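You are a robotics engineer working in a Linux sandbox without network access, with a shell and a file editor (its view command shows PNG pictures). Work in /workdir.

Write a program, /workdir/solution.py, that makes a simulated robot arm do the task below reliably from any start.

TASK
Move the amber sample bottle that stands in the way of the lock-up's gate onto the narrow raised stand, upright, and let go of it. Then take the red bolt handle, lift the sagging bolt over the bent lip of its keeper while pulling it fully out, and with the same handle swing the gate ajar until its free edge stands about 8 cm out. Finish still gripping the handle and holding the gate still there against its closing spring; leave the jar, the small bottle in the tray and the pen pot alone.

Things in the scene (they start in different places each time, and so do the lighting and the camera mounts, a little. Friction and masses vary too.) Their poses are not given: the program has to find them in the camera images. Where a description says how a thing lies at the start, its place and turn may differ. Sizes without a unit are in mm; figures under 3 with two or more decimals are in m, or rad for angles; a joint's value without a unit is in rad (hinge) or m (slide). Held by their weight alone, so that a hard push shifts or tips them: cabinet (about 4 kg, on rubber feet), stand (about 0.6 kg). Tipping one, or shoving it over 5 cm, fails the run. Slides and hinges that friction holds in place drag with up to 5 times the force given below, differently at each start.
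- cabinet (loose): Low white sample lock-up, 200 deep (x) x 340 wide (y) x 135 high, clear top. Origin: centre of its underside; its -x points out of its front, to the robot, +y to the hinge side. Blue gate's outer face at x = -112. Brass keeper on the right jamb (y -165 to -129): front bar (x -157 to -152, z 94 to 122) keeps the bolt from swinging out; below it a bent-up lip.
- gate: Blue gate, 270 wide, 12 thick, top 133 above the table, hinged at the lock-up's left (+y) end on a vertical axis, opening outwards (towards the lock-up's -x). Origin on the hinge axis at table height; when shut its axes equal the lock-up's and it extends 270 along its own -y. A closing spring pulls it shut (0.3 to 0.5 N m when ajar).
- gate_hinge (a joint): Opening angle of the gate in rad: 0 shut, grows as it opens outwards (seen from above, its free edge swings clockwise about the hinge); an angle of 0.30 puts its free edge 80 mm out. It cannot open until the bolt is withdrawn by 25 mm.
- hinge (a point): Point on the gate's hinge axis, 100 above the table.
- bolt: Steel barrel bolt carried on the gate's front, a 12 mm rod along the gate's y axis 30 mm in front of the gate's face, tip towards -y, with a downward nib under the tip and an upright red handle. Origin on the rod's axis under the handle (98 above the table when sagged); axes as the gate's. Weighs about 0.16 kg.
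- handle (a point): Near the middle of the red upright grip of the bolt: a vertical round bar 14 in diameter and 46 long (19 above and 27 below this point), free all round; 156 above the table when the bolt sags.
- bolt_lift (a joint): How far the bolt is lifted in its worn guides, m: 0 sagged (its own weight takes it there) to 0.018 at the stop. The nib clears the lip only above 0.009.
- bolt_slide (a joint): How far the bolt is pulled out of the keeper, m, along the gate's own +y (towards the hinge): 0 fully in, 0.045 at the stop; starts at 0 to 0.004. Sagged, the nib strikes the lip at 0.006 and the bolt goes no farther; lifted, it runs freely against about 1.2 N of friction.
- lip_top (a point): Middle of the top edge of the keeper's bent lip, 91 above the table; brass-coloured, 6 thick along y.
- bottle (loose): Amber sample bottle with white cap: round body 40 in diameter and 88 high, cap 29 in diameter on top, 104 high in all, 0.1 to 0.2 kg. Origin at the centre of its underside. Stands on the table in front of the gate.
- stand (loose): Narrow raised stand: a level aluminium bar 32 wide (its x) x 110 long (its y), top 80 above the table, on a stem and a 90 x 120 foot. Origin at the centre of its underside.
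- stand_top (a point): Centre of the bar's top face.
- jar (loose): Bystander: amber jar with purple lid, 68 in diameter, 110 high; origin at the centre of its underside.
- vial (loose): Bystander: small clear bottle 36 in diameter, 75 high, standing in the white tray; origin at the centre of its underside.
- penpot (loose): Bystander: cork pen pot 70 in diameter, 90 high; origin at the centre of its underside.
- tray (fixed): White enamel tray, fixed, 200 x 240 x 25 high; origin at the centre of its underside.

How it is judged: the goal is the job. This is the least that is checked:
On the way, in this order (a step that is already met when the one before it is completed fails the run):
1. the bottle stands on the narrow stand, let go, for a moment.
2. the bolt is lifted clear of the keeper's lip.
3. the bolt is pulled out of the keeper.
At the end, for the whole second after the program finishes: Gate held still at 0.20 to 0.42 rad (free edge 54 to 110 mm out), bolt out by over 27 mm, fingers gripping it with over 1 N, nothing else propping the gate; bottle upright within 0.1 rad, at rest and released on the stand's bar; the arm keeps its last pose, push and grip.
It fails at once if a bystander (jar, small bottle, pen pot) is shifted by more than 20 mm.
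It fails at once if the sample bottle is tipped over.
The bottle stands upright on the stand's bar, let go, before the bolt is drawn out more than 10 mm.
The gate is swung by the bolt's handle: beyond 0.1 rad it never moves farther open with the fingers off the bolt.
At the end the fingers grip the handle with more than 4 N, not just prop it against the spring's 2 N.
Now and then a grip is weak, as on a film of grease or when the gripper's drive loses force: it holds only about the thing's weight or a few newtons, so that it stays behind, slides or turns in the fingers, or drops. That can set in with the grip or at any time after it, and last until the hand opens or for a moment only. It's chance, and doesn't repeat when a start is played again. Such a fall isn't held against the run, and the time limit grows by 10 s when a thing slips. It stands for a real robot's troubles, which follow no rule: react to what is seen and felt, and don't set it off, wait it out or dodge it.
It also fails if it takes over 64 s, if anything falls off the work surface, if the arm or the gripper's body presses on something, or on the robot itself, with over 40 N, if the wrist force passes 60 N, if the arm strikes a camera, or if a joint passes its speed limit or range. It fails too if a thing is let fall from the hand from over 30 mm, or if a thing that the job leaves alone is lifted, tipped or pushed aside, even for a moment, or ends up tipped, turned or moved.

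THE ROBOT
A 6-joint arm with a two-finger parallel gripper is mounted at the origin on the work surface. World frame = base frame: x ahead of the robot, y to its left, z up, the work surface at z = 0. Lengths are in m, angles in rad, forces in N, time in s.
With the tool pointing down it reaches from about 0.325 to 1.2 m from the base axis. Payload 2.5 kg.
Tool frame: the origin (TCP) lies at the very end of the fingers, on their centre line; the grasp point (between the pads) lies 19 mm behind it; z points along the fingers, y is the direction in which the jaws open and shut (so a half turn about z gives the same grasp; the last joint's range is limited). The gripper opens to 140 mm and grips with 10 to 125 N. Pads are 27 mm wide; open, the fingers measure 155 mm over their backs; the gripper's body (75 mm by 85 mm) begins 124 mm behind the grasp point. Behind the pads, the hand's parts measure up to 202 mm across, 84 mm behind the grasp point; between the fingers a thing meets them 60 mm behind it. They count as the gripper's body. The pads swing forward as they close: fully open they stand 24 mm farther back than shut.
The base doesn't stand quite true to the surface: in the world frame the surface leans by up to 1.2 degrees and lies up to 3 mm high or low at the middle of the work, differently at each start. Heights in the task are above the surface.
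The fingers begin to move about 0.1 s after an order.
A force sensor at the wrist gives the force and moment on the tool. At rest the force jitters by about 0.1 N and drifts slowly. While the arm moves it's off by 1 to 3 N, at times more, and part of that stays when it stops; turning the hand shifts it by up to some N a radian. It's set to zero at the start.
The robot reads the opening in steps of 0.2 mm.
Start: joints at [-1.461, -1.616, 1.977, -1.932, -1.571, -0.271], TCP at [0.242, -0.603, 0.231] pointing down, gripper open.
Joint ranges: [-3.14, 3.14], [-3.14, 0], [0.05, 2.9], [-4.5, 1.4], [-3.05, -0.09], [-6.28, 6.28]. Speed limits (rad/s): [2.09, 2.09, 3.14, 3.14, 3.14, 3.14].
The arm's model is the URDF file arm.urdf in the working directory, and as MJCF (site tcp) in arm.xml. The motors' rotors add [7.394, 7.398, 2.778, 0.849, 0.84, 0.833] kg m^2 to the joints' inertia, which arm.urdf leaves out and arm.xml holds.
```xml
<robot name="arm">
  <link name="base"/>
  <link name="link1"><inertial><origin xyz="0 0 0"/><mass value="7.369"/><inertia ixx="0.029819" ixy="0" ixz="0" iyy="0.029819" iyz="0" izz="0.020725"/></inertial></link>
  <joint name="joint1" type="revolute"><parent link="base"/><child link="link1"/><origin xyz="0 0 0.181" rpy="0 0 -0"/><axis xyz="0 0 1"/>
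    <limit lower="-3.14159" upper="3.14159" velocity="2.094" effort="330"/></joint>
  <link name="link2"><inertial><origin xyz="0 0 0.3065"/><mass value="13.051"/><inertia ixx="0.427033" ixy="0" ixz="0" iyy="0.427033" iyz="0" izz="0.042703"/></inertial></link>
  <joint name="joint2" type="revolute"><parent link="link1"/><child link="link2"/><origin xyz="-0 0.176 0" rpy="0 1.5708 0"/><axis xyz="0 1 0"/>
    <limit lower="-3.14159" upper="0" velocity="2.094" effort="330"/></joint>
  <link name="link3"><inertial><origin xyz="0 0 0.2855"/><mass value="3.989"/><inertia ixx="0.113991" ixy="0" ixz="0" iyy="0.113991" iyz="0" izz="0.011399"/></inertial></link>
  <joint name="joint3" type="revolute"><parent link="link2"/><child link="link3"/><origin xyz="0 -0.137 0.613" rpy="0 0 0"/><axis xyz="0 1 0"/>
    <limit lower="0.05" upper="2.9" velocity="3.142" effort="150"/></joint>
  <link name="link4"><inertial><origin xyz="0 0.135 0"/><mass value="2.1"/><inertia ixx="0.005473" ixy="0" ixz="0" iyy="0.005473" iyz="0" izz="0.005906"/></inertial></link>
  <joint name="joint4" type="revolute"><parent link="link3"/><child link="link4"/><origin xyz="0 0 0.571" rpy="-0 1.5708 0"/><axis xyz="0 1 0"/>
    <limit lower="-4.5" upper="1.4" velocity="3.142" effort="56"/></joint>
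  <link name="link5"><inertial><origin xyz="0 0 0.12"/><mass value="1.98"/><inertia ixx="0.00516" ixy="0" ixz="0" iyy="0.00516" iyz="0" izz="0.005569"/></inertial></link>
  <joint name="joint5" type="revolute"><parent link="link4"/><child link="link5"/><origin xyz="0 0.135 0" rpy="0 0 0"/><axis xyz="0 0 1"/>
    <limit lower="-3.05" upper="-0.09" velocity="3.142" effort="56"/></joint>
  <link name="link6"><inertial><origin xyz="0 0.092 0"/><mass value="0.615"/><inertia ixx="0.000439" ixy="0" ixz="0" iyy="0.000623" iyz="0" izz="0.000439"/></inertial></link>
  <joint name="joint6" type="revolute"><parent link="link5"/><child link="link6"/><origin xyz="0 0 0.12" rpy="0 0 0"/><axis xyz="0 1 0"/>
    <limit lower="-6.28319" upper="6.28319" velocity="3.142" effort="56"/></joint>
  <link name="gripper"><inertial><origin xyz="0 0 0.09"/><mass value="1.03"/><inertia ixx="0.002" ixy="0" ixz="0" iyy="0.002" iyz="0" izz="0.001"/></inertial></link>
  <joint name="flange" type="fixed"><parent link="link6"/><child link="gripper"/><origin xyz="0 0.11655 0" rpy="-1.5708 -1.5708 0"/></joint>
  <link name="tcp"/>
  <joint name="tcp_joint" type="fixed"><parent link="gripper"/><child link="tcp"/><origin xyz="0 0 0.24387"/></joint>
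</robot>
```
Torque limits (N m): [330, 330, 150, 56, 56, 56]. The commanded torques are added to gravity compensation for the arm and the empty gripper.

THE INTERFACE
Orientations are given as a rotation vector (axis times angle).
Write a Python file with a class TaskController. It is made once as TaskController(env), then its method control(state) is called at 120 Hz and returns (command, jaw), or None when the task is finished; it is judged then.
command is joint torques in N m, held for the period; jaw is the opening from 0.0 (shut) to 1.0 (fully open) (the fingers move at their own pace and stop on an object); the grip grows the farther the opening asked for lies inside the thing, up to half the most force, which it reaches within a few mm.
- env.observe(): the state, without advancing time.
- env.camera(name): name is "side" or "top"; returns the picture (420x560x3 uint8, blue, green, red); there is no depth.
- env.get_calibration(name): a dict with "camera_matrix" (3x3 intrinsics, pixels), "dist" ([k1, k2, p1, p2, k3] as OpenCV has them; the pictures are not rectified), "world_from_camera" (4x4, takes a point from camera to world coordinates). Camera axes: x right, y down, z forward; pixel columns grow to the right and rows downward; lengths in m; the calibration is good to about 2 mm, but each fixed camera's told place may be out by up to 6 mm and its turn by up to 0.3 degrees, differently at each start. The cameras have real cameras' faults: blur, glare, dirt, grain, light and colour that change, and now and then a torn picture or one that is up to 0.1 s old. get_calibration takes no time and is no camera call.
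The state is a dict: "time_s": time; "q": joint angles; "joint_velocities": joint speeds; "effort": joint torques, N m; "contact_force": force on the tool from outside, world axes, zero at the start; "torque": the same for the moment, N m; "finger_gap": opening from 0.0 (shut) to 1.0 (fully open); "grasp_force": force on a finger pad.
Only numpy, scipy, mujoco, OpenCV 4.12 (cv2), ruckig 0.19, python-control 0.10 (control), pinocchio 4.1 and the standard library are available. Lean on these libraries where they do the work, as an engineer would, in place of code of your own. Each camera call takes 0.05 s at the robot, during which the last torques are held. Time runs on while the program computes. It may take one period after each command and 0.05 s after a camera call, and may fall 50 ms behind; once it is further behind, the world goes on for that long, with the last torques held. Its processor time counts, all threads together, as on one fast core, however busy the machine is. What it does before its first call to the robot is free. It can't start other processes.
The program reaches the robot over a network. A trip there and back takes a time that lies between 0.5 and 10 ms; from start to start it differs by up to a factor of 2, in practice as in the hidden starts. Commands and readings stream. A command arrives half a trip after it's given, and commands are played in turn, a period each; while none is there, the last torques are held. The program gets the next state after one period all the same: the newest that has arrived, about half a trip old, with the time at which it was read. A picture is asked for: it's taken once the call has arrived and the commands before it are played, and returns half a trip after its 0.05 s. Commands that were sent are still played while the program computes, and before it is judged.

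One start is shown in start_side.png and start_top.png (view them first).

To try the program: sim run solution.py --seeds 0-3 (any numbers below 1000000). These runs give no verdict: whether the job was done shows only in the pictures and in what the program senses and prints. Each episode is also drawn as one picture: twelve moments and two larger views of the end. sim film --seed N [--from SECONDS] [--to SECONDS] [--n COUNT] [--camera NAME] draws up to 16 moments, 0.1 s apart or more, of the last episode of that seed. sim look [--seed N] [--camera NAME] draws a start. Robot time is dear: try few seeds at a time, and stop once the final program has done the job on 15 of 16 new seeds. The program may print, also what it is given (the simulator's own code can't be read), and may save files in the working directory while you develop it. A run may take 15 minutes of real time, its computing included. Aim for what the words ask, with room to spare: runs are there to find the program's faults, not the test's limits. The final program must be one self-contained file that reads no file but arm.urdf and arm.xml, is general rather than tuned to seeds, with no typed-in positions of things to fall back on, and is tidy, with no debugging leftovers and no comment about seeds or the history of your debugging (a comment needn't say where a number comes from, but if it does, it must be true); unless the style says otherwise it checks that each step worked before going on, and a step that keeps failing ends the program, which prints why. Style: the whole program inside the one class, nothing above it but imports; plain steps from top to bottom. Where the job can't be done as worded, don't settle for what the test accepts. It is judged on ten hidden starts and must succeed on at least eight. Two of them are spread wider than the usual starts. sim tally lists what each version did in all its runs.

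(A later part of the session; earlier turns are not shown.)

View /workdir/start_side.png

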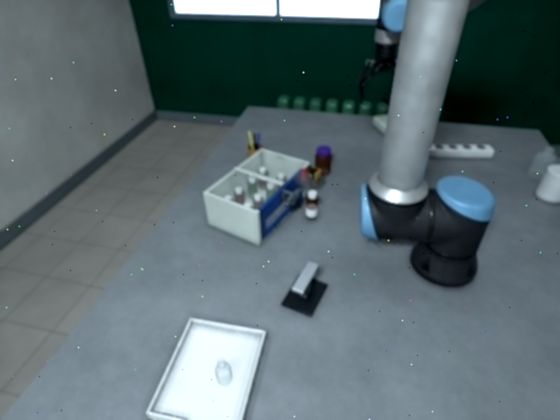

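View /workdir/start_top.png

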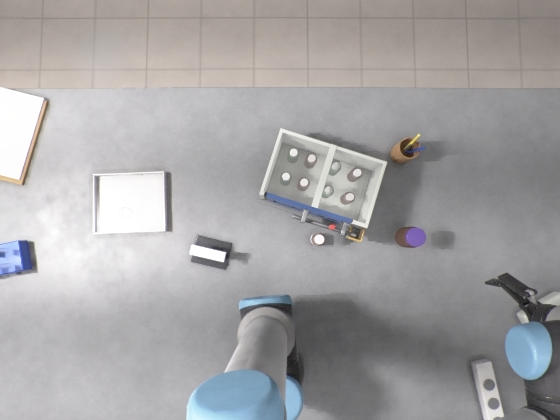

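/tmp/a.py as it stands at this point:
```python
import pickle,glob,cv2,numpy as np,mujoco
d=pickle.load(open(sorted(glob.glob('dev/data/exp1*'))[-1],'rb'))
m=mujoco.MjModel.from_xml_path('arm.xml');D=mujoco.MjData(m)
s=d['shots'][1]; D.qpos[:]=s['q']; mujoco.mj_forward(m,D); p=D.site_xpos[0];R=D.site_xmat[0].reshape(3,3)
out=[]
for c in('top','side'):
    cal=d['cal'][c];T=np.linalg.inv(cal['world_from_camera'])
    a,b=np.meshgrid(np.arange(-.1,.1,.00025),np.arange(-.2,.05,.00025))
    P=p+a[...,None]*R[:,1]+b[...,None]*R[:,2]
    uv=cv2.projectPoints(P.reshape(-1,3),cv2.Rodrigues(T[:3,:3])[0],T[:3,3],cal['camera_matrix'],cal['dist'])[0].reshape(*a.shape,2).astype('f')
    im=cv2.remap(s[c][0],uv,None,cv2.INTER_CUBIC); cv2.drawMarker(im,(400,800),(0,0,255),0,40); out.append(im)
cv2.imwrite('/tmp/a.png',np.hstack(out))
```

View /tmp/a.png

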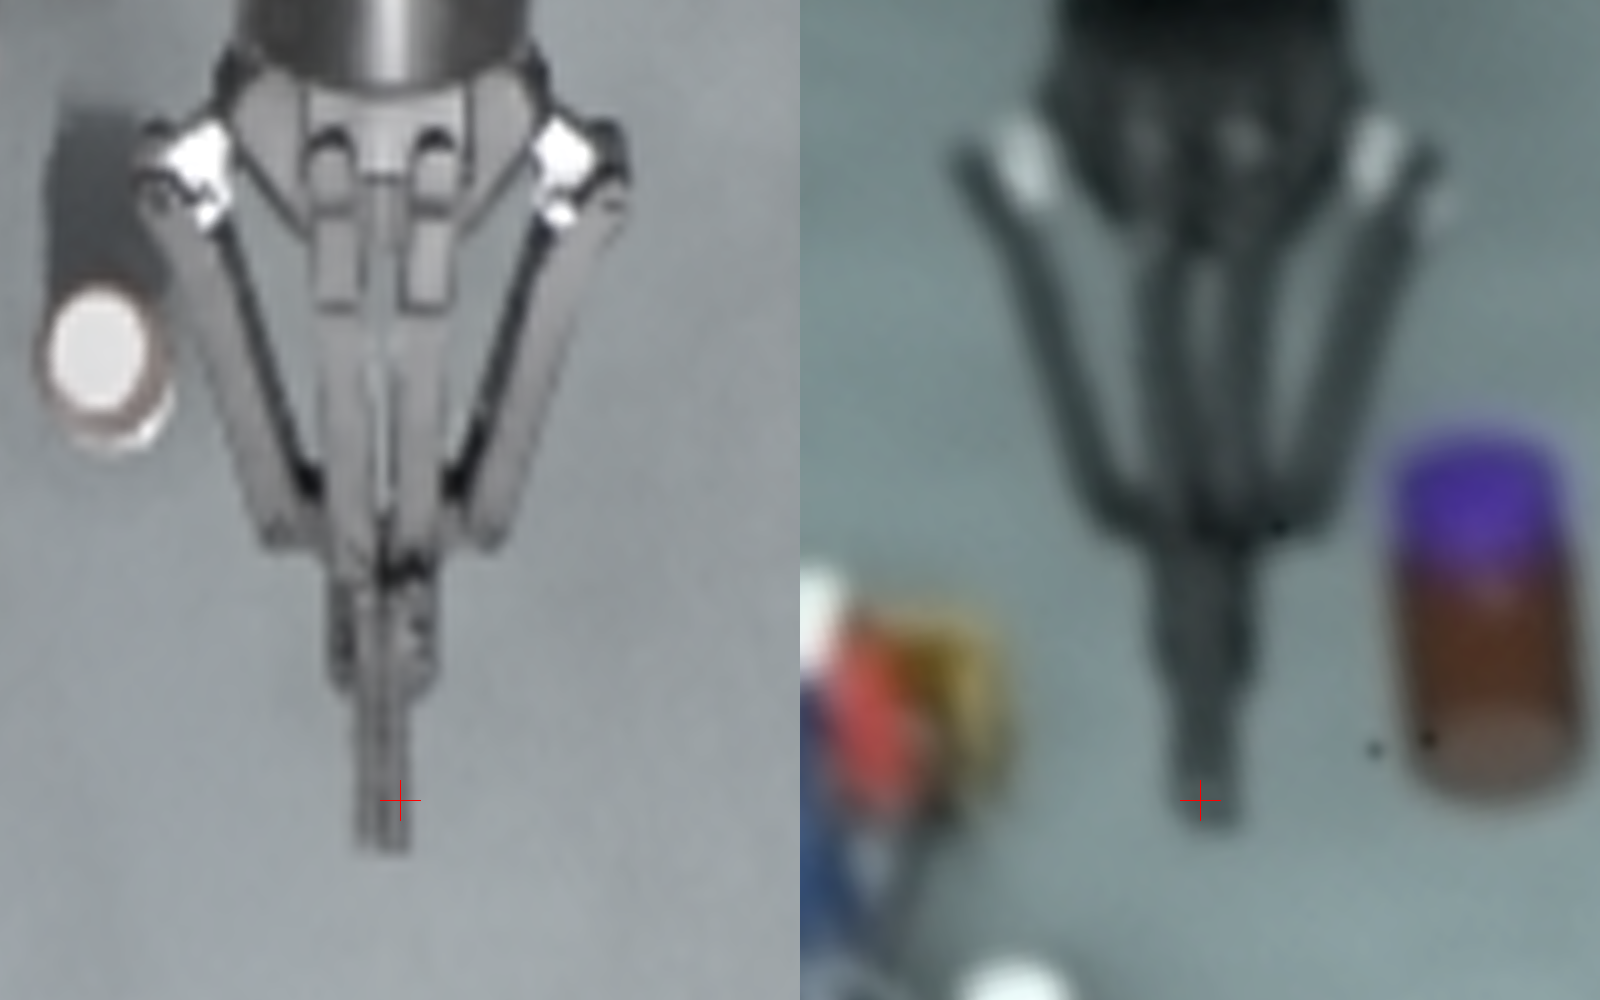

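```bash
cd /workdir; cat > /tmp/a.py <<'E'
import pickle,glob,cv2,numpy as np
ims=[cv2.imread(f'dev/looks/top_{s}.png')[90:290,120:400] for s in range(12,24)]
cv2.imwrite('/tmp/a.png',cv2.resize(np.vstack([np.hstack(ims[i*3:i*3+3]) for i in range(4)]),None,fx=2.3,fy=2.3,interpolation=cv2.INTER_CUBIC))
out=[]
ds=[pickle.load(open(f,'rb')) for f in sorted(glob.glob('dev/data/cap*'))]
d=pickle.load(open(sorted(glob.glob('dev/data/exp1*'))[-1],'rb')); ds.append(dict(cal=d['cal'],top=d['shots'][0]['top']))
for d in ds:
    cal=d['cal']['top'];T=np.linalg.inv(cal['world_from_camera'])
    y,x=np.meshgrid(np.arange(.48,-.4,-.001),np.arange(.9,.35,-.001))
    P=np.dstack([x,y,0*x+.133])
    uv=cv2.projectPoints(P.reshape(-1,3),cv2.Rodrigues(T[:3,:3])[0],T[:3,3],cal['camera_matrix'],cal['dist'])[0].reshape(*x.shape,2).astype('f')
    out.append(cv2.remap(np.median(d['top'],0).astype('u1'),uv,None,cv2.INTER_CUBIC)); print([int(i.mean()) for i in d['top']])
cv2.imwrite('/tmp/b.png',np.vstack([np.hstack(out[:2]),np.hstack(out[2:])]))
E
python /tmp/a.py
```

View /tmp/a.png

View /tmp/b.png

```text
[223, 224, 219, 220, 219]
[160, 157, 163, 163, 158]
[212, 212, 212, 210, 212]
[161, 156]
```

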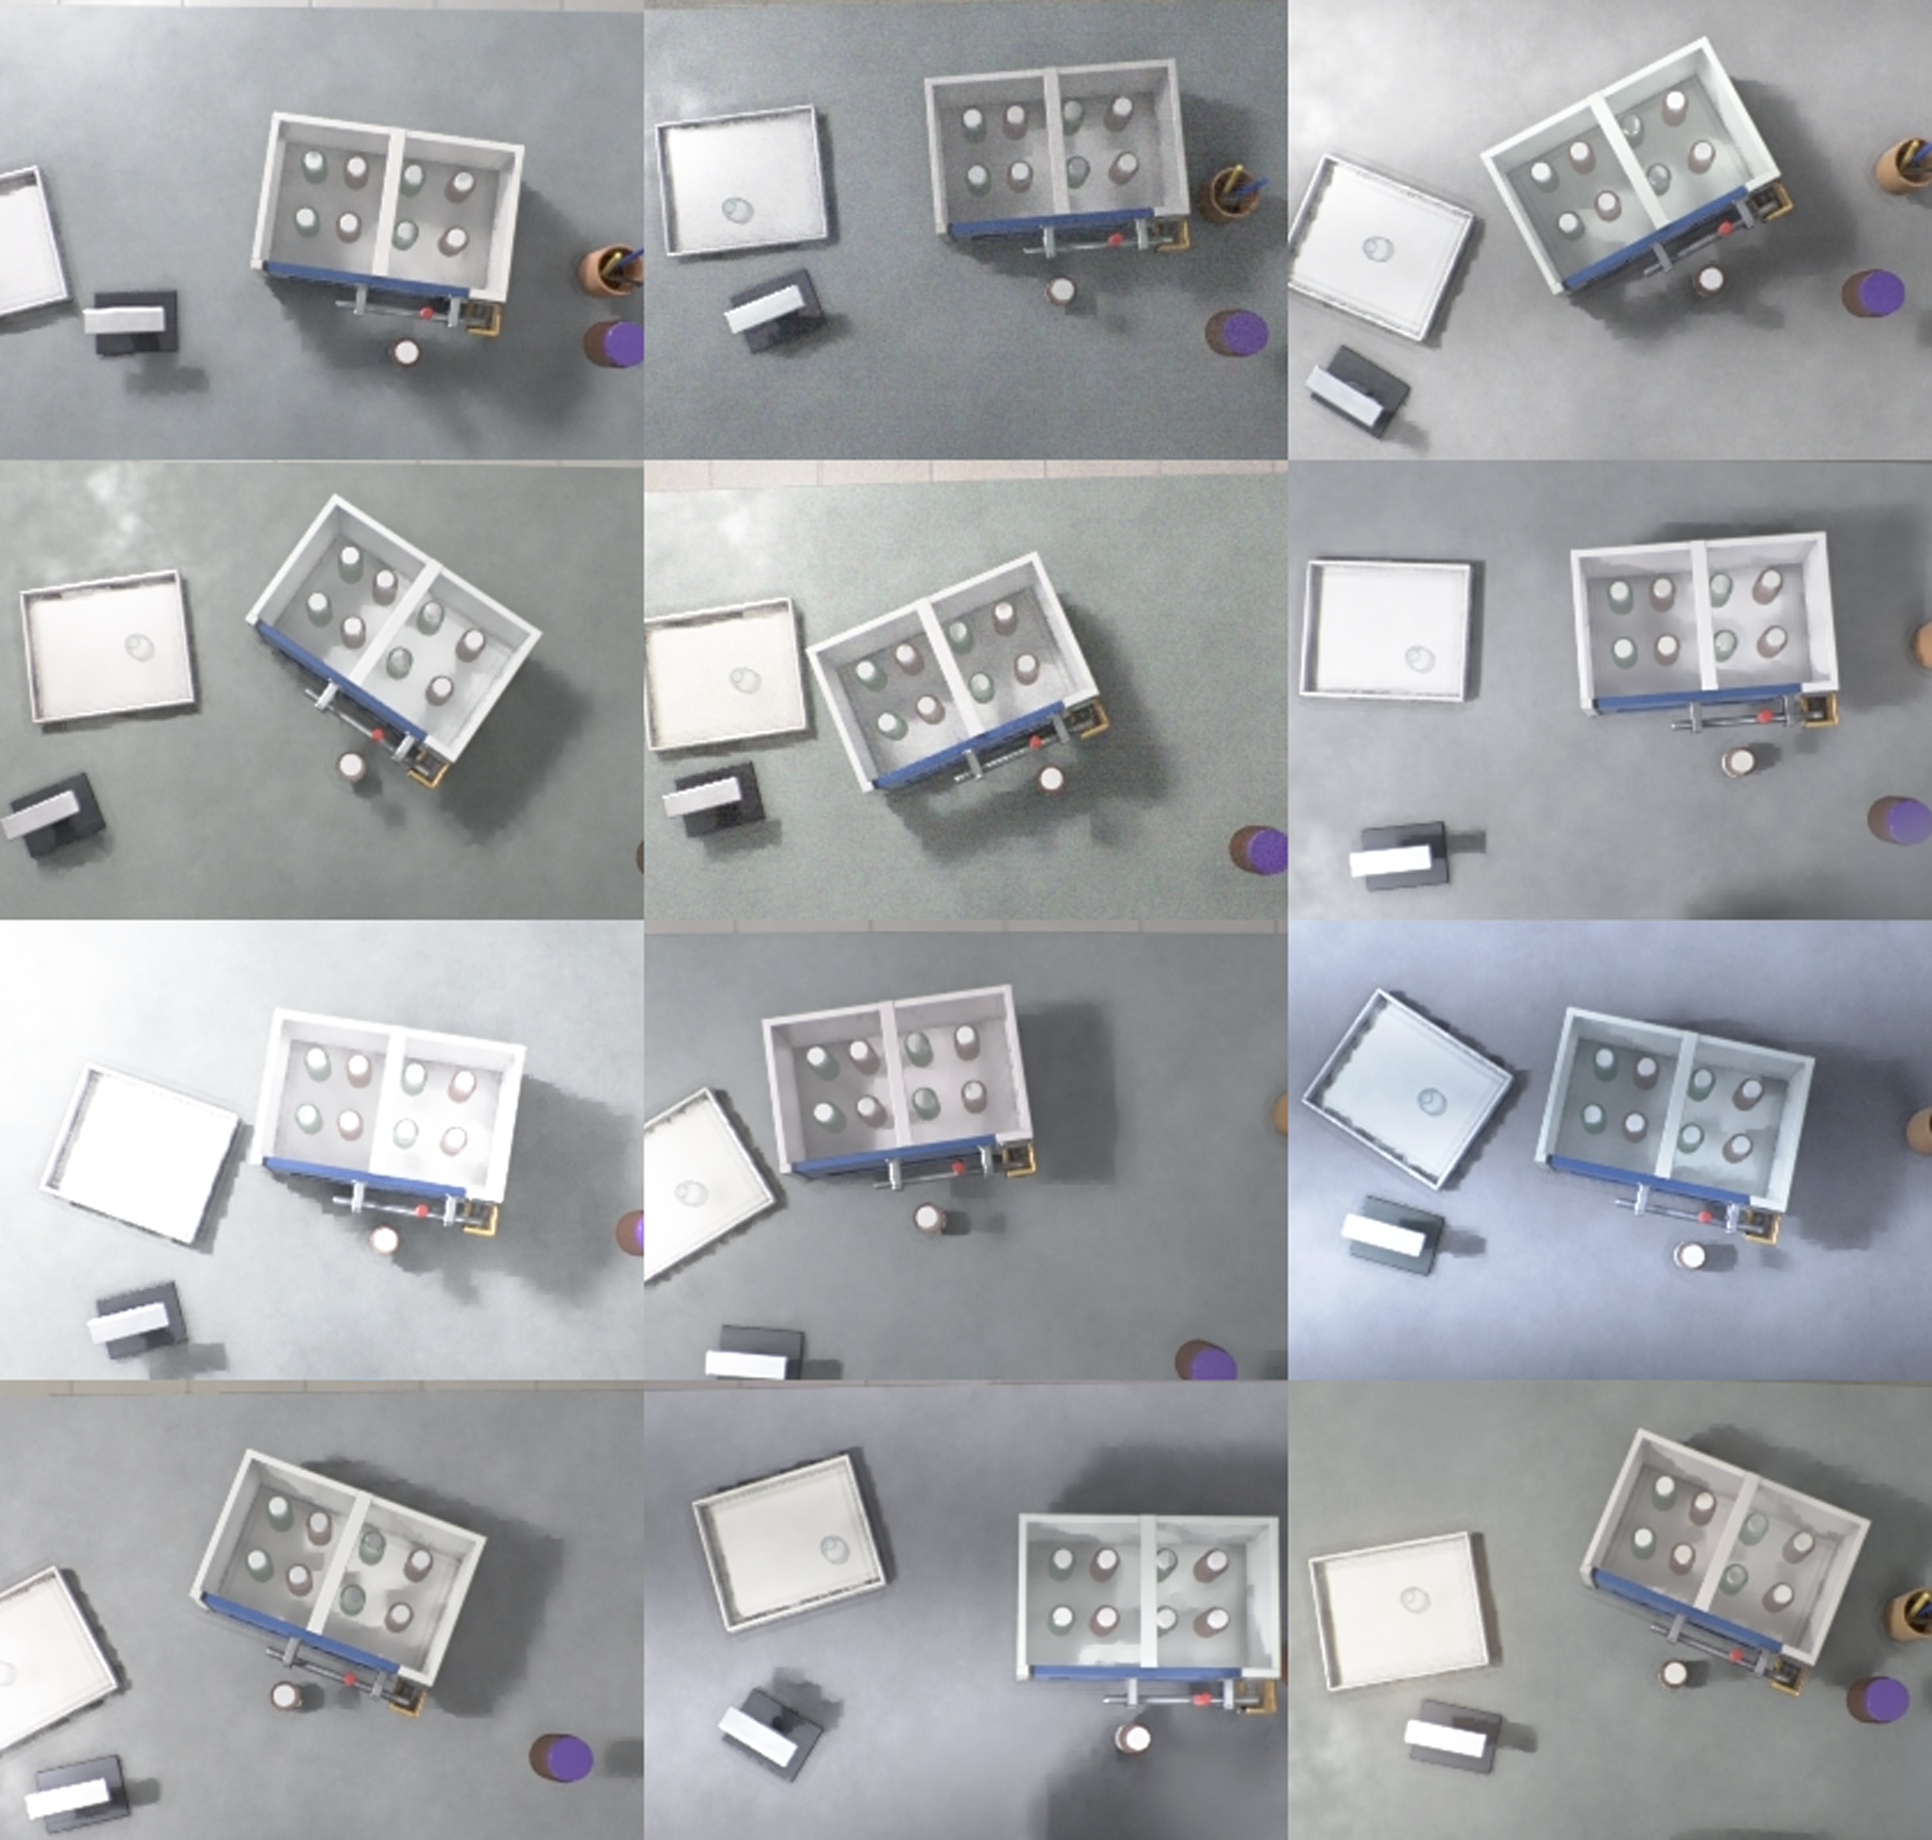

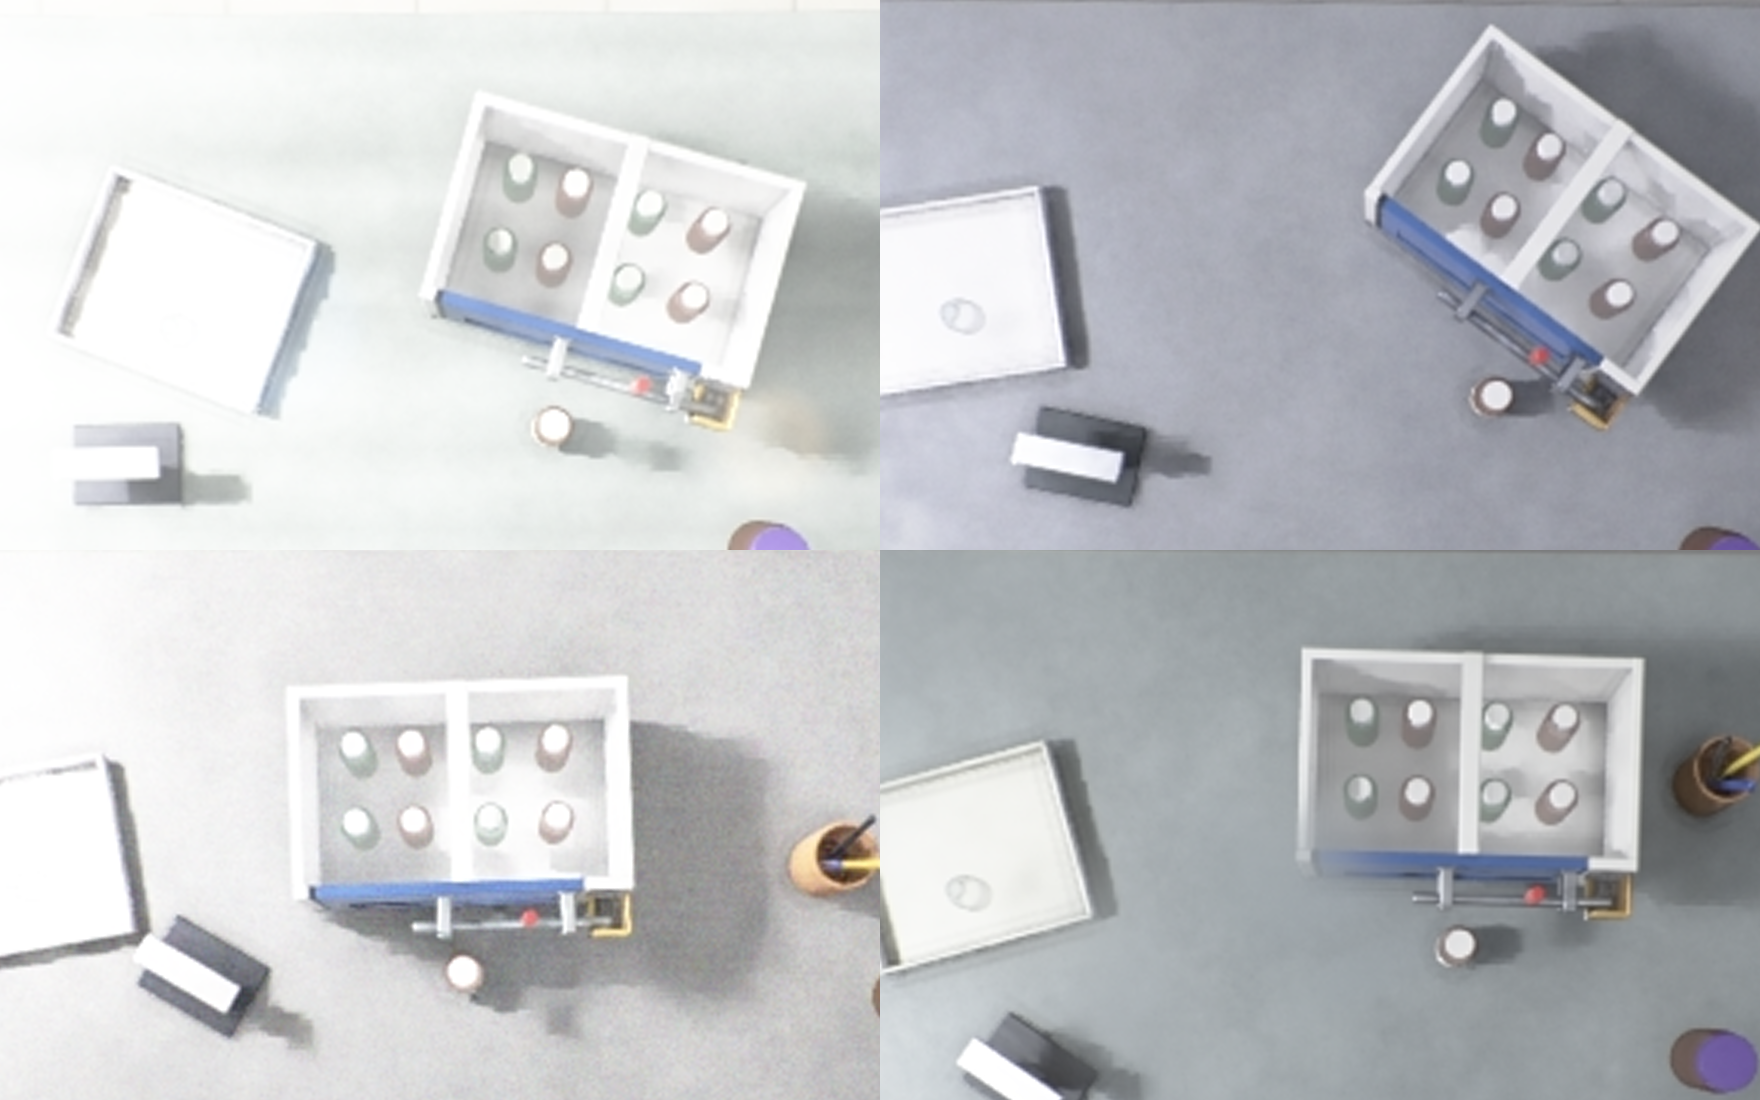

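```bash
cd /workdir; python -c "
import mujoco,ruckig;print(mujoco.__version__, hasattr(mujoco,'mj_jacDot'), mujoco.mj_fullM.__doc__);print([x for x in dir(ruckig.InputParameter) if x[0]!='_'])"; for s in $(seq 24 119); do p=$(sim look --seed $s --camera top | awk '{print $2}'); mv $p dev/looks/top_$s.png; done; ls dev/looks | wc -l
```

```bash
cd /workdir; cat > solution.py <<'E'
import cv2
import mujoco
import numpy as np
import ruckig
from scipy.linalg import eigh
from scipy.spatial.transform import Rotation


class TaskController:
    """Moves the bottle onto the stand, draws the bolt and holds the gate ajar.

    The steps are generators that yield once per control period. The hand always
    points down, so its pose is (x, y, z, heading of the line the jaws move on).
    The pose of a thing is (x, y, yaw). Units are m, rad, N and s.
    """

    PERIOD = 1 / 120
    ATTEMPTS = 4

    # Robot
    FULL_GAP = 0.140
    WRIST_CAP_HEIGHT = 0.42      # blue cap on the tool axis, above the TCP
    TRAVEL_Z = 0.23              # fingertips pass over everything
    STIFF, SOFT = 3000.0, 700.0  # N/m, for moving freely and for holding the bolt
    TURN_STIFFNESS = 120.0       # N m/rad
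    FIRM_GRIP = 15.0             # a pad force below this is a weak grip

    # Bottle and stand
    BOTTLE_WIDTH, CAP_WIDTH, BOTTLE_HEIGHT = 0.040, 0.029, 0.104
    BOTTLE_GRIP_Z = 0.053        # fingertips above the bottle's underside
    BAR_Z = 0.080

    # Lock-up, with places in its own frame
    HINGE = (-0.106, 0.150)
    HANDLE = (-0.142, -0.065)    # gate shut, bolt fully in
    HANDLE_WIDTH = 0.014
    HANDLE_GRIP_Z = 0.145        # fingertips, clear above the gate
    BOLT_WEIGHT, BOLT_LIFT, BOLT_TRAVEL = 1.6, 0.018, 0.045
    AJAR = 0.30

    class Setback(Exception):
        """A step did not work and may be tried again."""

    class Failure(Exception):
        """The job cannot go on."""

    def __init__(self, env):
        self.env = env
        self.model = mujoco.MjModel.from_xml_path("arm.xml")
        self.model.opt.gravity[:] = 0  # the robot compensates gravity itself
        self.data = mujoco.MjData(self.model)
        self.planner = ruckig.Ruckig(4, self.PERIOD)
        self.plan = ruckig.InputParameter(4)
        self.plan.synchronization = ruckig.Synchronization.Phase
        self.planned = ruckig.OutputParameter(4)
        self.stiffness = self.STIFF
        self.coasting = False
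        self.opening = self.FULL_GAP
        self.force = np.zeros(3)

        calibration = env.get_calibration("top")
        self.intrinsics = np.array(calibration["camera_matrix"])
        self.distortion = np.array(calibration["dist"])
        self.camera = np.array(calibration["world_from_camera"])

        self.sense(env.observe())
        self.plan.current_position = [*self.tcp, np.arctan2(self.axes[1, 1], self.axes[0, 1])]
        self.aim(self.reference)
        self.steps = self.job()

    def control(self, state):
        self.sense(state)
        try:
            next(self.steps)
        except StopIteration:
            return None
        except self.Failure as why:
            print(f"Stopped: {why}.")
            return None
        return self.torques(), self.opening / self.FULL_GAP

    # ------------------------------------------------------------------ the job

    def job(self):
        yield from self.survey()
        yield from self.attempt("moving the bottle", self.move_bottle)
        yield from self.attempt("opening the gate", self.open_gate)
        print("Done: the bottle is on the stand and the gate is held ajar.")

    def attempt(self, name, step):
        for _ in range(self.ATTEMPTS):
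            try:
                return (yield from step())
            except self.Setback as why:
                print(f"{self.time:.1f} s, {name}: {why}.")
                yield from self.step_back()
        raise self.Failure(f"{name} failed {self.ATTEMPTS} times")

    def survey(self):
        """Photograph the scene, correct the camera's told place, find the things."""
        self.lookout = self.reference
        yield from self.attempt("finding the things", self.find_things)

    def find_things(self):
        yield from self.look()
        scene = self.picture
        yield from self.move(self.pose(self.camera[:2, 3], self.TRAVEL_Z, self.reference[3]))
        yield from self.look()
        self.correct_camera()
        self.picture = scene
        self.cabinet = self.find_cabinet()
        self.stand = self.find_stand()
        self.bottle = self.find_bottle_on_table()
        # A nearer place from which the arm hides none of the work.
        self.lookout[:2] += 0.3 * (self.reference[:2] - self.lookout[:2])

    def move_bottle(self):
        if self.bottle is None and self.bottle_is_on_stand():
            return
        bottle = self.find_bottle_on_table() if self.bottle is None else self.bottle
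        self.bottle = None
        yield from self.grip_bottle(bottle)
        yield from self.carry_bottle()
        yield from self.place_bottle()
        yield from self.step_back()
        if not self.bottle_is_on_stand():
            raise self.Setback("the bottle is not seen on the stand")

    def grip_bottle(self, bottle):
        self.opening = 0.080
        hand = self.pose(bottle, self.TRAVEL_Z, self.cabinet[2] + np.pi / 2)
        yield from self.move(hand)
        rest = self.force
        if (yield from self.move(self.at_height(self.BOTTLE_GRIP_Z), 0.2, until=self.pushed(rest, 8))):
            raise self.Setback("the fingers met something on the way down to the bottle")
        yield from self.grip(self.BOTTLE_WIDTH)

    def carry_bottle(self):
        """Carry it low, where a slip does least harm, and raise it beside the stand."""
        low = self.BOTTLE_GRIP_Z + 0.033
        high = self.BOTTLE_GRIP_Z + self.BAR_Z + 0.045  # clears the bar even if the bottle slid down
        start = self.to_local(self.cabinet, self.reference[:2])
        goal = self.to_local(self.cabinet, self.stand[:2])
        route = [self.pose(self.reference[:2], low, self.reference[3])]
        if goal[0] > start[0] - 0.02 and start[1] < 0.15:  # keep off the bolt and the hinge's corner
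            corner = self.to_world(self.cabinet, (start[0] - 0.02, min(0.19, goal[1] - 0.11)))
            route.append(self.pose(corner, low, self.reference[3]))
        approach = route[-1][:2] - self.stand[:2]
        beside = self.stand[:2] + approach * min(1, 0.11 / np.linalg.norm(approach))
        across_bar = self.pose(self.stand[:2], high, self.stand[2])
        route.append(self.pose(beside, low, self.reference[3]))
        route.append(np.array([*beside, high, (self.reference[3] + across_bar[3]) / 2]))

        def slipped():
            return not self.holds(self.BOTTLE_WIDTH)

        for waypoint in route:
            if (yield from self.move(waypoint, 0.25, near=0.008, until=slipped)):
                yield from self.set_bottle_down()
                raise self.Setback("the bottle slipped")
        if (yield from self.move(across_bar, 0.25, near=0.002, until=self.hand_is_empty)):
            raise self.Setback("the bottle fell beside the stand")

    def set_bottle_down(self):
        if not self.hand_is_empty():
            yield from self.lower_until_touch(self.BOTTLE_GRIP_Z)

    def place_bottle(self):
        """Lower it until the bar is felt; the hand opens as it steps back."""
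        if not (yield from self.lower_until_touch(self.BOTTLE_GRIP_Z + self.BAR_Z)):
            print(f"{self.time:.1f} s: the bar was not felt under the bottle.")

    def open_gate(self):
        self.cabinet = self.find_cabinet()
        handle = self.find_handle()
        slide = self.to_local(self.cabinet, handle)[1] - self.HANDLE[1]
        yield from self.grip_handle(handle)
        yield from self.lift_bolt()
        yield from self.draw_bolt(self.BOLT_TRAVEL - slide)
        yield from self.swing_gate()

    def grip_handle(self, handle):
        """The jaws close square to the gate, so that a pad bears its spring."""
        self.opening = 0.042
        yield from self.move(self.pose(handle, self.TRAVEL_Z, self.cabinet[2]))
        rest = self.force
        if (yield from self.move(self.at_height(self.HANDLE_GRIP_Z), 0.1, until=self.pushed(rest, 6))):
            raise self.Setback("the fingers met something on the way down to the handle")
        self.stiffness = self.SOFT
        yield from self.grip(self.HANDLE_WIDTH)
        yield from self.move(np.array([*self.tcp, self.reference[3]]), 0.03)

    def lift_bolt(self):
        """Raise the hand's spring past the bolt's stop: the hand must stall there."""
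        sagged = self.tcp[2]
        press = (self.BOLT_WEIGHT + 3.5) / self.SOFT
        yield from self.move(self.at_height(sagged + self.BOLT_LIFT + press), 0.03)
        yield from self.wait(0.25)
        lift = self.tcp[2] - sagged
        if not self.holds(self.HANDLE_WIDTH) or abs(lift - self.BOLT_LIFT) > 0.004:
            yield from self.move(self.at_height(sagged), 0.05)
            raise self.Setback(f"the bolt did not come up to its stop (hand rose {1000 * lift:.0f} mm)")
        yield from self.move(self.at_height(self.tcp[2] + (self.BOLT_WEIGHT + 1.5) / self.SOFT), 0.03)

    def draw_bolt(self, travel):
        """Pull along the gate until the stop is felt, and check that it came where due."""
        along = np.array([-np.sin(self.cabinet[2]), np.cos(self.cabinet[2]), 0, 0])
        start, origin, rest = self.reference, self.tcp, self.force

        def pull():
            return (rest - self.force) @ along[:3]

        def stalled():
            return pull() > 10 or not self.holds(self.HANDLE_WIDTH)

        stopped = yield from self.move(start + along * max(0, travel - 0.008), 0.035, near=0.002, until=stalled)
        if not stopped:
            stopped = yield from self.move(start + along * (travel + 0.020), 0.015, until=stalled)
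        drawn = (self.tcp - origin) @ along[:3]
        yield from self.move(start + along * (drawn + 1.5 / self.SOFT), 0.05)
        if not (stopped and self.holds(self.HANDLE_WIDTH) and abs(drawn - travel) < 0.007):
            yield from self.move(self.at_height(self.tcp[2] - self.BOLT_LIFT), 0.05)
            raise self.Setback(f"the bolt's stop was not felt where due "
                               f"(hand moved {1000 * drawn:.0f} of {1000 * travel:.0f} mm)")

    def swing_gate(self):
        hinge = self.to_world(self.cabinet, self.HINGE)
        shut = self.at_height(self.tcp[2] - 0.004)  # off the upper stop, to load the grip least
        lever = self.tcp[:2] - hinge

        def hand_at(angle):
            return np.array([*self.to_world((*hinge, -angle), shut[:2] - hinge), shut[2], shut[3] - angle])

        def gate_angle():
            out, ahead = self.to_local((*hinge, np.arctan2(lever[1], lever[0])), self.tcp[:2])
            return -np.arctan2(ahead, out)

        blocked = self.pushed(self.force, 14)

        def trouble():
            return blocked() or not self.holds(self.HANDLE_WIDTH)

        stopped = False
        for angle in np.linspace(0, self.AJAR, 5)[1:]:
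            stopped = stopped or (yield from self.move(hand_at(angle), 0.04, near=0.003, until=trouble))
        stopped = stopped or (yield from self.wait(0.4, until=trouble))
        lag = np.clip(self.AJAR - gate_angle(), 0, 0.08)  # the gate's spring holds the soft hand back
        stopped = stopped or (yield from self.move(hand_at(self.AJAR + lag), 0.02, until=trouble))
        stopped = stopped or (yield from self.wait(0.6, until=trouble))
        reached = gate_angle()
        if stopped or abs(reached - self.AJAR) > 0.04:
            why = "the grip on the handle gave way" if not self.holds(self.HANDLE_WIDTH) else "the gate stuck"
            yield from self.move(hand_at(reached / 2), 0.06, near=0.003)
            yield from self.move(hand_at(0), 0.06)
            yield from self.move(self.at_height(shut[2] - 0.012), 0.05)
            raise self.Setback(f"{why} at {reached:.2f} rad")

    def step_back(self):
        """Let go, rise, get out of the camera's way and look."""
        yield from self.wait(0.1)
        self.opening = max(self.opening, 0.080 if self.gap > 0.022 else 0.042)
        yield from self.wait(1.0, until=lambda: self.gap > self.opening - 0.003)
        self.stiffness = self.STIFF
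        yield from self.move(self.at_height(max(self.TRAVEL_Z, self.reference[2])), 0.25, near=0.01)
        yield from self.move(self.pose(self.lookout[:2], self.TRAVEL_Z, self.reference[3]))
        yield from self.look()

    # ------------------------------------------------------------ hand and touch

    def grip(self, width):
        """Close gently until the pads touch, then squeeze, and check the hold."""
        while self.opening > width - 0.008:
            self.opening -= (0.2 if self.opening > width + 0.016 else 0.05) * self.PERIOD
            yield
        self.opening = 0.0
        yield from self.wait(0.3)
        if not self.holds(width):
            raise self.Setback(f"poor grip ({1000 * self.gap:.0f} mm, {self.pad_force:.0f} N)")

    def holds(self, width):
        return abs(self.gap - width) < 0.005 and self.pad_force > self.FIRM_GRIP

    def hand_is_empty(self):
        return self.gap < self.CAP_WIDTH - 0.005

    def pushed(self, rest, limit):
        return lambda: np.linalg.norm(self.force - rest) > limit

    def lower_until_touch(self, height):
        """Set down what is held, expecting it to land with the TCP near `height`."""
        rest = self.force[2]

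        def landed():
            return self.force[2] - rest > 4 or self.hand_is_empty()

        touched = False
        if self.reference[2] > height + 0.014:
            touched = yield from self.move(self.at_height(height + 0.012), 0.05, near=0.002, until=landed)
        if not touched:
            touched = yield from self.move(self.at_height(height - 0.016), 0.02, until=landed)
        yield from self.move(self.at_height(self.tcp[2]), 0.02)
        return touched

    # -------------------------------------------------------------------- motion

    @property
    def reference(self):
        return np.array(self.plan.current_position)

    def pose(self, place, z, heading):
        """A hand pose, with whichever of the two equal headings is nearer."""
        turn = (heading - self.reference[3] + np.pi / 2) % np.pi - np.pi / 2
        return np.array([place[0], place[1], z, self.reference[3] + turn])

    def at_height(self, z):
        x, y, _, heading = self.plan.target_position
        return np.array([x, y, z, heading])

    def aim(self, target, speed=0.45):
        push = min(1.5, 0.2 + 3 * speed)
        self.plan.target_position = list(target)
        self.plan.max_velocity = [speed] * 3 + [1.4]
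        self.plan.max_acceleration = [push] * 3 + [5.0]
        self.plan.max_jerk = [10 * push] * 3 + [40.0]

    def move(self, target, speed=0.45, near=1e-5, until=None):
        """Go straight to within `near` of a pose; brake and return True if `until` fires."""
        self.aim(target, speed)
        while np.linalg.norm((self.reference - target) * [1, 1, 1, 0.1]) > near:
            if until and until():
                velocity = np.array(self.plan.current_velocity)
                braking = np.max(np.abs(velocity) / self.plan.max_acceleration) / 2 + 0.05
                self.aim(self.reference + velocity * braking, speed)
                return True
            yield
        return False

    def wait(self, seconds, until=None):
        for _ in range(round(seconds / self.PERIOD)):
            if until and until():
                return True
            yield
        return False

    def sense(self, state):
        self.time = state["time_s"]
        self.gap = state["finger_gap"] * self.FULL_GAP
        self.pad_force = state["grasp_force"]
        self.force = self.force + 0.35 * (np.asarray(state["contact_force"]) - self.force)
        self.data.qpos[:] = state["q"]
        self.data.qvel[:] = state["joint_velocities"]
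        mujoco.mj_forward(self.model, self.data)
        self.tcp = self.data.site("tcp").xpos.copy()
        self.axes = self.data.site("tcp").xmat.reshape(3, 3).copy()

    def torques(self):
        """A Cartesian spring to the planned pose, damped mode by mode, with feed-forward."""
        model, data = self.model, self.data
        pose, velocity = self.reference, self.plan.current_velocity
        self.planner.update(self.plan, self.planned)
        self.planned.pass_to_input(self.plan)
        if self.coasting:
            return np.zeros(6)

        def twist(rate):
            return np.array([*rate[:3], 0, 0, rate[3]])

        jacobian, jacobian_rate = np.zeros((2, 6, 6))
        hand = model.body("gripper").id
        mujoco.mj_jac(model, data, jacobian[:3], jacobian[3:], self.tcp, hand)
        mujoco.mj_jacDot(model, data, jacobian_rate[:3], jacobian_rate[3:], self.tcp, hand)
        inertia = np.zeros((6, 6))
        for row, unit in zip(inertia, np.eye(6)):
            mujoco.mj_mulM(model, data, row, unit)

        sin, cos = np.sin(pose[3]), np.cos(pose[3])
        wanted_axes = np.array([[-sin, cos, 0], [cos, sin, 0], [0, 0, -1]])
        error = np.r_[pose[:3] - self.tcp, Rotation.from_matrix(wanted_axes @ self.axes.T).as_rotvec()]
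        spring = jacobian.T * np.repeat([self.stiffness, self.TURN_STIFFNESS], 3)
        squares, modes = eigh(spring @ jacobian, inertia)
        damping = inertia @ (modes * 1.6 * np.sqrt(squares)) @ modes.T @ inertia

        speeds = np.linalg.solve(jacobian, twist(velocity))
        accelerations = np.linalg.solve(jacobian, twist(self.plan.current_acceleration) - jacobian_rate @ data.qvel)
        return inertia @ accelerations + data.qfrc_bias + spring @ error + damping @ (speeds - data.qvel)

    # -------------------------------------------------------------------- vision

    def look(self):
        """Stand still and take the median of a few pictures, which drops grain and tears."""
        yield from self.wait(1.0, until=lambda: np.abs(self.data.qvel).max() < 0.004)
        self.coasting = True  # torques are held during camera calls, so hold none
        yield from self.wait(0.1)
        frames = [self.env.camera("top") for _ in range(5)]
        self.picture = self.develop(frames)
        yield
        self.coasting = False

    def develop(self, frames):
        """Undistorted, white-balanced maps of lightness, blueness and redness."""
        image = np.sort(frames, axis=0)[len(frames) // 2]
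        image = cv2.undistort(image, self.intrinsics, self.distortion).astype(np.float32)
        grey = np.median(image[::4, ::4].reshape(-1, 3), axis=0)
        blue, green, red = cv2.split(np.log(image / grey + 0.15))
        return {"light": (blue + green + red) / 3, "blue": blue - red, "red": red - (green + blue) / 2}

    @staticmethod
    def to_world(pose, point):
        sin, cos = np.sin(pose[2]), np.cos(pose[2])
        return np.array([pose[0] + cos * point[0] - sin * point[1], pose[1] + sin * point[0] + cos * point[1]])

    @staticmethod
    def to_local(pose, point):
        sin, cos = np.sin(pose[2]), np.cos(pose[2])
        x, y = point[0] - pose[0], point[1] - pose[1]
        return np.array([cos * x + sin * y, cos * y - sin * x])

    @staticmethod
    def grid(*axes):
        return np.stack(np.meshgrid(*axes, indexing="ij"), -1).reshape(-1, len(axes))

    def sample(self, channel, poses, x, y, z):
        """The picture's values at the points (x, y, z) of a thing, a row for each trial pose."""
        x, y = (np.ravel(v).astype(np.float32) for v in np.broadcast_arrays(x, y))
        x, y = self.to_world(poses.T[:, :, None].astype(np.float32), (x, y))
        projection = (self.intrinsics @ np.linalg.inv(self.camera)[:3]).tolist()
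        u, v, w = (a * x + b * y + (c * float(z) + d) for a, b, c, d in projection)
        return cv2.remap(self.picture[channel], u / w, v / w, cv2.INTER_LINEAR, borderMode=cv2.BORDER_REPLICATE)

    def ring(self, channel, poses, radius, z, count=16):
        angles = np.arange(count) * 2 * np.pi / count
        return self.sample(channel, poses, radius * np.cos(angles), radius * np.sin(angles), z)

    def best(self, score, poses):
        scores = np.concatenate([score(poses[i:i + 10000]) for i in range(0, len(poses), 10000)])
        return poses[scores.argmax()], scores.max()

    def refine(self, score, pose, step):
        """Climb to the best pose on ever finer grids."""
        offsets = self.grid(*[s * np.arange(-3, 4) if s else [0] for s in step])
        for scale in (1, 0.5, 0.2, 0.08):
            pose, value = self.best(score, pose + scale * offsets)
        return pose, value

    def table_places(self, step):
        """Poses covering the part of the table ahead that the arm can work on."""
        places = self.grid(np.arange(0.25, 0.95, step), np.arange(-0.6, 0.65, step), [0])
        return places[np.hypot(places[:, 0], places[:, 1]) > 0.325]

    def with_yaws(self, places, yaws):
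        return (places[:, None] + self.grid([0], [0], yaws)).reshape(-1, 3)

    def off_cabinet(self, places):
        x, y = self.to_local(self.cabinet, places.T)
        return places[(x < -0.160) | (x > 0.130) | (np.abs(y) > 0.195)]

    def correct_camera(self):
        """Shift the camera's place by where the wrist cap appears against where it is."""
        z = self.tcp[2] + self.WRIST_CAP_HEIGHT
        cap = self.tcp - self.WRIST_CAP_HEIGHT * self.axes[:, 2]

        def rim(poses):
            angles = np.arange(48) * np.pi / 24
            inside, outside = (np.hstack([self.sample("blue", poses + np.outer(poses[:, 2] + d, [np.cos(a), np.sin(a), 0]), 0, 0, z)
                                          for a in angles]) for d in (-0.002, 0.002))
            return np.tanh(3 * (inside - outside)).mean(1)

        trials = self.grid(cap[0] + np.arange(-0.015, 0.016, 0.003), cap[1] + np.arange(-0.015, 0.016, 0.003),
                           np.arange(0.038, 0.056, 0.003))
        seen, contrast = self.refine(rim, self.best(rim, trials)[0], (0.001, 0.001, 0.001))
        self.note("cap", seen[:2] - cap[:2], seen[2], contrast)
        if contrast < 0.1:
            raise self.Setback("the wrist cap is not seen")
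        # The share of the error that is a turn grows on the way down to the table.
        self.camera[:2, 3] -= 1.2 * (seen[:2] - cap[:2])

    def find_cabinet(self):
        """Find the blue gate, then fit the edges of the gate and of the white rim."""
        z = 0.134
        span = np.linspace(-0.13, 0.13, 14)

        def strip(poses):
            gate, behind, ahead = (self.sample("blue", poses, x, span, z) for x in (0, 0.025, -0.035))
            return np.tanh(2 * (gate - np.maximum(behind, ahead))).mean(1)

        def edges(poses):
            def step(channel, x, y, dx, dy):  # rise of the value in the direction (dx, dy)
                rise = self.sample(channel, poses, x + dx, y + dy, z) - self.sample(channel, poses, x - dx, y - dy, z)
                return np.tanh(2 * rise).sum(1)

            d, depth, width = 0.0025, np.linspace(-0.085, 0.085, 16), np.linspace(-0.15, 0.15, 16)
            face = np.linspace(-0.110, -0.103, 4)
            return (step("blue", -0.100, np.linspace(-0.11, 0.14, 32), -d, 0)
                    + step("blue", face, -0.120, 0, d) + step("blue", face, 0.150, 0, -d)
                    + step("light", depth, 0.170, 0, -d) + step("light", depth, -0.170, 0, d)
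                    + step("light", depth, 0.010, 0, -d) + step("light", depth, -0.010, 0, d)
                    + step("light", 0.100, width, -d, 0))

        places = self.table_places(0.007)
        places = places[np.argsort(-self.sample("blue", places, 0, 0, z)[:, 0])[:800]]
        gate, contrast = self.best(strip, self.with_yaws(places, np.arange(-1.3, 1.3, 0.05)))
        gate, contrast = self.refine(strip, gate, (0.004, 0.004, 0.015))
        if contrast < 0.25:
            raise self.Setback("the gate is not seen")
        offsets = self.grid(np.arange(0.094, 0.119, 0.003), np.arange(-0.045, 0.016, 0.003))
        centres = np.c_[self.to_world(gate, offsets.T).T, np.zeros(len(offsets))]
        cabinet = self.best(edges, self.with_yaws(centres, gate[2] + np.arange(-0.045, 0.05, 0.015)))[0]
        cabinet, value = self.refine(edges, cabinet, (0.0015, 0.0015, 0.008))
        self.note("cabinet", cabinet, contrast, value)
        return cabinet

    def find_stand(self):
        """Find a bright bar with a dark foot on both sides, then fit their edges."""
        span = np.linspace(-0.03, 0.03, 5)

        def pattern(poses):
            bar = np.minimum(*(self.sample("light", poses, x, span, self.BAR_Z) for x in (-0.008, 0.008)))
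            foot = np.maximum(*(self.sample("light", poses, x, span, 0.01) for x in (-0.035, 0.035)))
            table = np.maximum(*(self.sample("light", poses, x, span, 0.0) for x in (-0.060, 0.060)))
            return np.minimum(bar - foot, 2 * (table - foot)).mean(1)

        def edges(poses):
            def step(x, y, z, dx, dy):
                rise = self.sample("light", poses, x + dx, y + dy, z) - self.sample("light", poses, x - dx, y - dy, z)
                return np.tanh(rise).sum(1)

            d, length, width = 0.0025, np.linspace(-0.05, 0.05, 20), np.linspace(-0.012, 0.012, 6)
            return sum(step(0.016 * side, length, self.BAR_Z, -d * side, 0)
                       + step(width, 0.055 * side, self.BAR_Z, 0, -d * side)
                       + 0.5 * step(3 * width, 0.060 * side, 0.008, 0, d * side) for side in (-1, 1))

        places = self.off_cabinet(self.table_places(0.007))
        brighter = self.sample("light", places, 0, 0, self.BAR_Z)[:, 0] - np.sort(self.ring("light", places, 0.035, 0.01))[:, 5]
        places = places[np.argsort(-brighter)[:1200]]
        stand, contrast = self.best(pattern, self.with_yaws(places, np.arange(-np.pi / 2, np.pi / 2, 0.13)))
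        if contrast < 0.1:
            raise self.Setback("the stand is not seen")
        offsets = self.grid(np.arange(-0.012, 0.013, 0.003), np.arange(-0.039, 0.040, 0.003))
        centres = np.c_[self.to_world(stand, offsets.T).T, np.zeros(len(offsets))]
        stand = self.best(edges, self.with_yaws(centres, stand[2] + np.arange(-0.3, 0.31, 0.05)))[0]
        stand, value = self.refine(edges, stand, (0.0015, 0.0015, 0.02))
        self.note("stand", stand, contrast, value)
        return stand

    def find_cap(self, places, ground):
        """The best fit of a white cap in an amber ring, on a bottle standing at height `ground`."""
        top = ground + self.BOTTLE_HEIGHT

        def cap(poses):
            rise = self.ring("light", poses, 0.0115, top) - self.ring("light", poses, 0.0175, top - 0.008)
            amber = self.ring("red", poses, 0.0175, top - 0.008) - self.ring("red", poses, 0.007, top)
            return np.sort(rise)[:, :10].mean(1) + amber.mean(1)

        pose, contrast = self.refine(cap, self.best(cap, places)[0], (0.0015, 0.0015, 0))
        self.note("bottle", pose, contrast)
        return pose[:2], contrast

    def find_bottle_on_table(self):
        places = self.off_cabinet(self.table_places(0.004))
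        x, y = self.to_local(self.cabinet, places.T)
        stand_x, stand_y = self.to_local(self.cabinet, self.stand)
        # It is in front of the gate or, after a slip, on the way from there to the stand.
        places = places[(x > min(stand_x, -0.25) - 0.08) & (x < max(stand_x, -0.2) + 0.08)
                        & (y > min(stand_y - 0.08, -0.2)) & (y < max(stand_y + 0.08, 0.2))]
        bottle, contrast = self.find_cap(places, 0.0)
        if contrast < 0.08:
            raise self.Setback("no upright bottle is seen on the table")
        return bottle

    def bottle_is_on_stand(self):
        offsets = self.grid(np.arange(-0.012, 0.013, 0.003), np.arange(-0.045, 0.046, 0.003))
        bottle, contrast = self.find_cap(np.c_[self.to_world(self.stand, offsets.T).T, np.zeros(len(offsets))], self.BAR_Z)
        self.note("on stand", self.to_local(self.stand, bottle))
        return contrast > 0.08 and abs(self.to_local(self.stand, bottle)[0]) < 0.013

    def find_handle(self):
        """The red spot on the line along which the bolt slides."""
        z = 0.165

        def spot(poses):
            return self.ring("red", poses, 0.004, z).mean(1) - self.ring("red", poses, 0.013, z).mean(1)

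        offsets = self.HANDLE + self.grid(np.arange(-0.008, 0.009, 0.002), np.arange(-0.008, 0.054, 0.002))
        places = np.c_[self.to_world(self.cabinet, offsets.T).T, np.zeros(len(offsets))]
        handle, contrast = self.refine(spot, self.best(spot, places)[0], (0.001, 0.001, 0))
        self.note("handle", self.to_local(self.cabinet, handle), contrast)
        if contrast < 0.08:
            raise self.Setback("the handle is not seen")
        return handle[:2]

    def note(self, *a):
        pass
E
cat > dev/vis.py <<'E'
import sys,pickle,glob,cv2,numpy as np,time
sys.path.insert(0,'.')
from solution import TaskController as TC
np.set_printoptions(precision=4,suppress=True,linewidth=200)
K=np.array([[379.84625,0,276.07],[0,379.37375,211.2325],[0,0,1]]);D=np.array([-0.05518,0.06231,-0.00017,0.00153,-0.02112])
a=0.06
W=np.array([[0,-np.cos(a),np.sin(a),.45],[-1,0,0,0],[0,-np.sin(a),-np.cos(a),1.3],[0,0,0,1]])
class Env:
    def __init__(s,cal=None): s.cal=cal or dict(camera_matrix=K,dist=D,world_from_camera=W)
    def get_calibration(s,n): return s.cal
    def observe(s): return dict(time_s=0,q=np.array([-1.461,-1.616,1.977,-1.932,-1.571,-0.271]),joint_velocities=np.zeros(6),contact_force=np.zeros(3),finger_gap=1,grasp_force=0)
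def px(c,p,z):
    P=c.intrinsics@np.linalg.inv(c.camera)[:3]@np.r_[p[:2],z,1]; return P[:2]/P[2]
def crop(c,im,pose,z,w,h,res):
    y,x=np.meshgrid(np.arange(w/2,-w/2,-res),np.arange(h/2,-h/2,-res))
    X,Y=c.to_world(pose,(x,y)); P=np.dstack([X,Y,0*X+z,0*X+1])@(c.intrinsics@np.linalg.inv(c.camera)[:3]).T
    return cv2.remap(cv2.undistort(im,K,D),(P[...,:2]/P[...,2:]).astype('f'),None,cv2.INTER_CUBIC)
if __name__=='__main__':
    tiles=[];rows=[];avg=[]
    for s in range(int(sys.argv[1]),int(sys.argv[2])):
        im=cv2.imread(f'dev/looks/top_{s}.png'); c=TC(Env()); N={}
        c.note=lambda k,*a:N.__setitem__(k,a)
        t=time.process_time()
        try:
            c.picture=c.develop([im]); c.cabinet=c.find_cabinet(); c.stand=c.find_stand(); b=c.find_bottle_on_table(); bc=N['bottle'][1]; h=c.find_handle(); t=time.process_time()-t; on=c.bottle_is_on_stand()
        except c.Setback as e: print(s,e,N); continue
        rows.append(np.r_[s,c.cabinet,N['cabinet'][1:],c.stand,N['stand'][1:],c.to_local(c.cabinet,b),bc,N['handle'][0],N['handle'][1],N['bottle'][1],t])
        A=crop(c,im,np.r_[c.to_world(c.cabinet,(-.15,-.04)),c.cabinet[2]],.134,.2,.14,.001)
        for p,z in((b,.104),(h,.165)):
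            q=c.camera[:2,3]+(p-c.camera[:2,3])*(1.3-.134)/(1.3-z); l=c.to_local(c.cabinet,q)-(-.15,-.04)
            cv2.drawMarker(A,(round(100-l[1]*1000),round(70-l[0]*1000)),(0,160,0),0,8)
        B=crop(c,im,c.stand,.08,.14,.14,.001); cv2.rectangle(B,(15,54),(125,86),(0,0,255)); cv2.putText(B,str(s),(0,15),0,.5,(0,0,255))
        tiles.append(np.hstack([A,B])); avg.append(crop(c,im,c.cabinet,.134,.42,.42,.0005))
    R=np.array(rows); np.set_printoptions(precision=3)
    print('seed cab(3) contrast val | stand(3) contrast val | bottle(2) c | handle(2) c | falsecap t')
    for n,f in(('min',np.min),('med',np.median),('max',np.max),('sd',np.std),('argmin',np.argmin),('argmax',np.argmax)): print(n,f(R,axis=0))
    while len(tiles)%5: tiles.append(0*tiles[0])
    cv2.imwrite('/tmp/a.png',np.vstack([np.hstack(tiles[i:i+5]) for i in range(0,len(tiles),5)]))
    cv2.imwrite('/tmp/b.png',np.mean(avg,0).astype('u1'))
E
```

```text
3.10.0 True mj_fullM(m: mujoco._structs.MjModel, d: mujoco._structs.MjData, dst: typing.Annotated[numpy.typing.NDArray[numpy.float64], "[m, n]", "flags.writeable", "flags.c_contiguous"]) -> None

Convert sparse inertia matrix into full (i.e. dense) matrix.

['control_interface', 'current_acceleration', 'current_position', 'current_velocity', 'degrees_of_freedom', 'duration_discretization', 'enabled', 'intermediate_positions', 'interrupt_calculation_duration', 'max_acceleration', 'max_jerk', 'max_position', 'max_velocity', 'min_acceleration', 'min_position', 'min_velocity', 'minimum_duration', 'per_dof_control_interface', 'per_dof_synchronization', 'per_section_max_acceleration', 'per_section_max_jerk', 'per_section_max_position', 'per_section_max_velocity', 'per_section_min_acceleration', 'per_section_min_position', 'per_section_min_velocity', 'per_section_minimum_duration', 'synchronization', 'target_acceleration', 'target_position', 'target_velocity', 'validate']
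144
```

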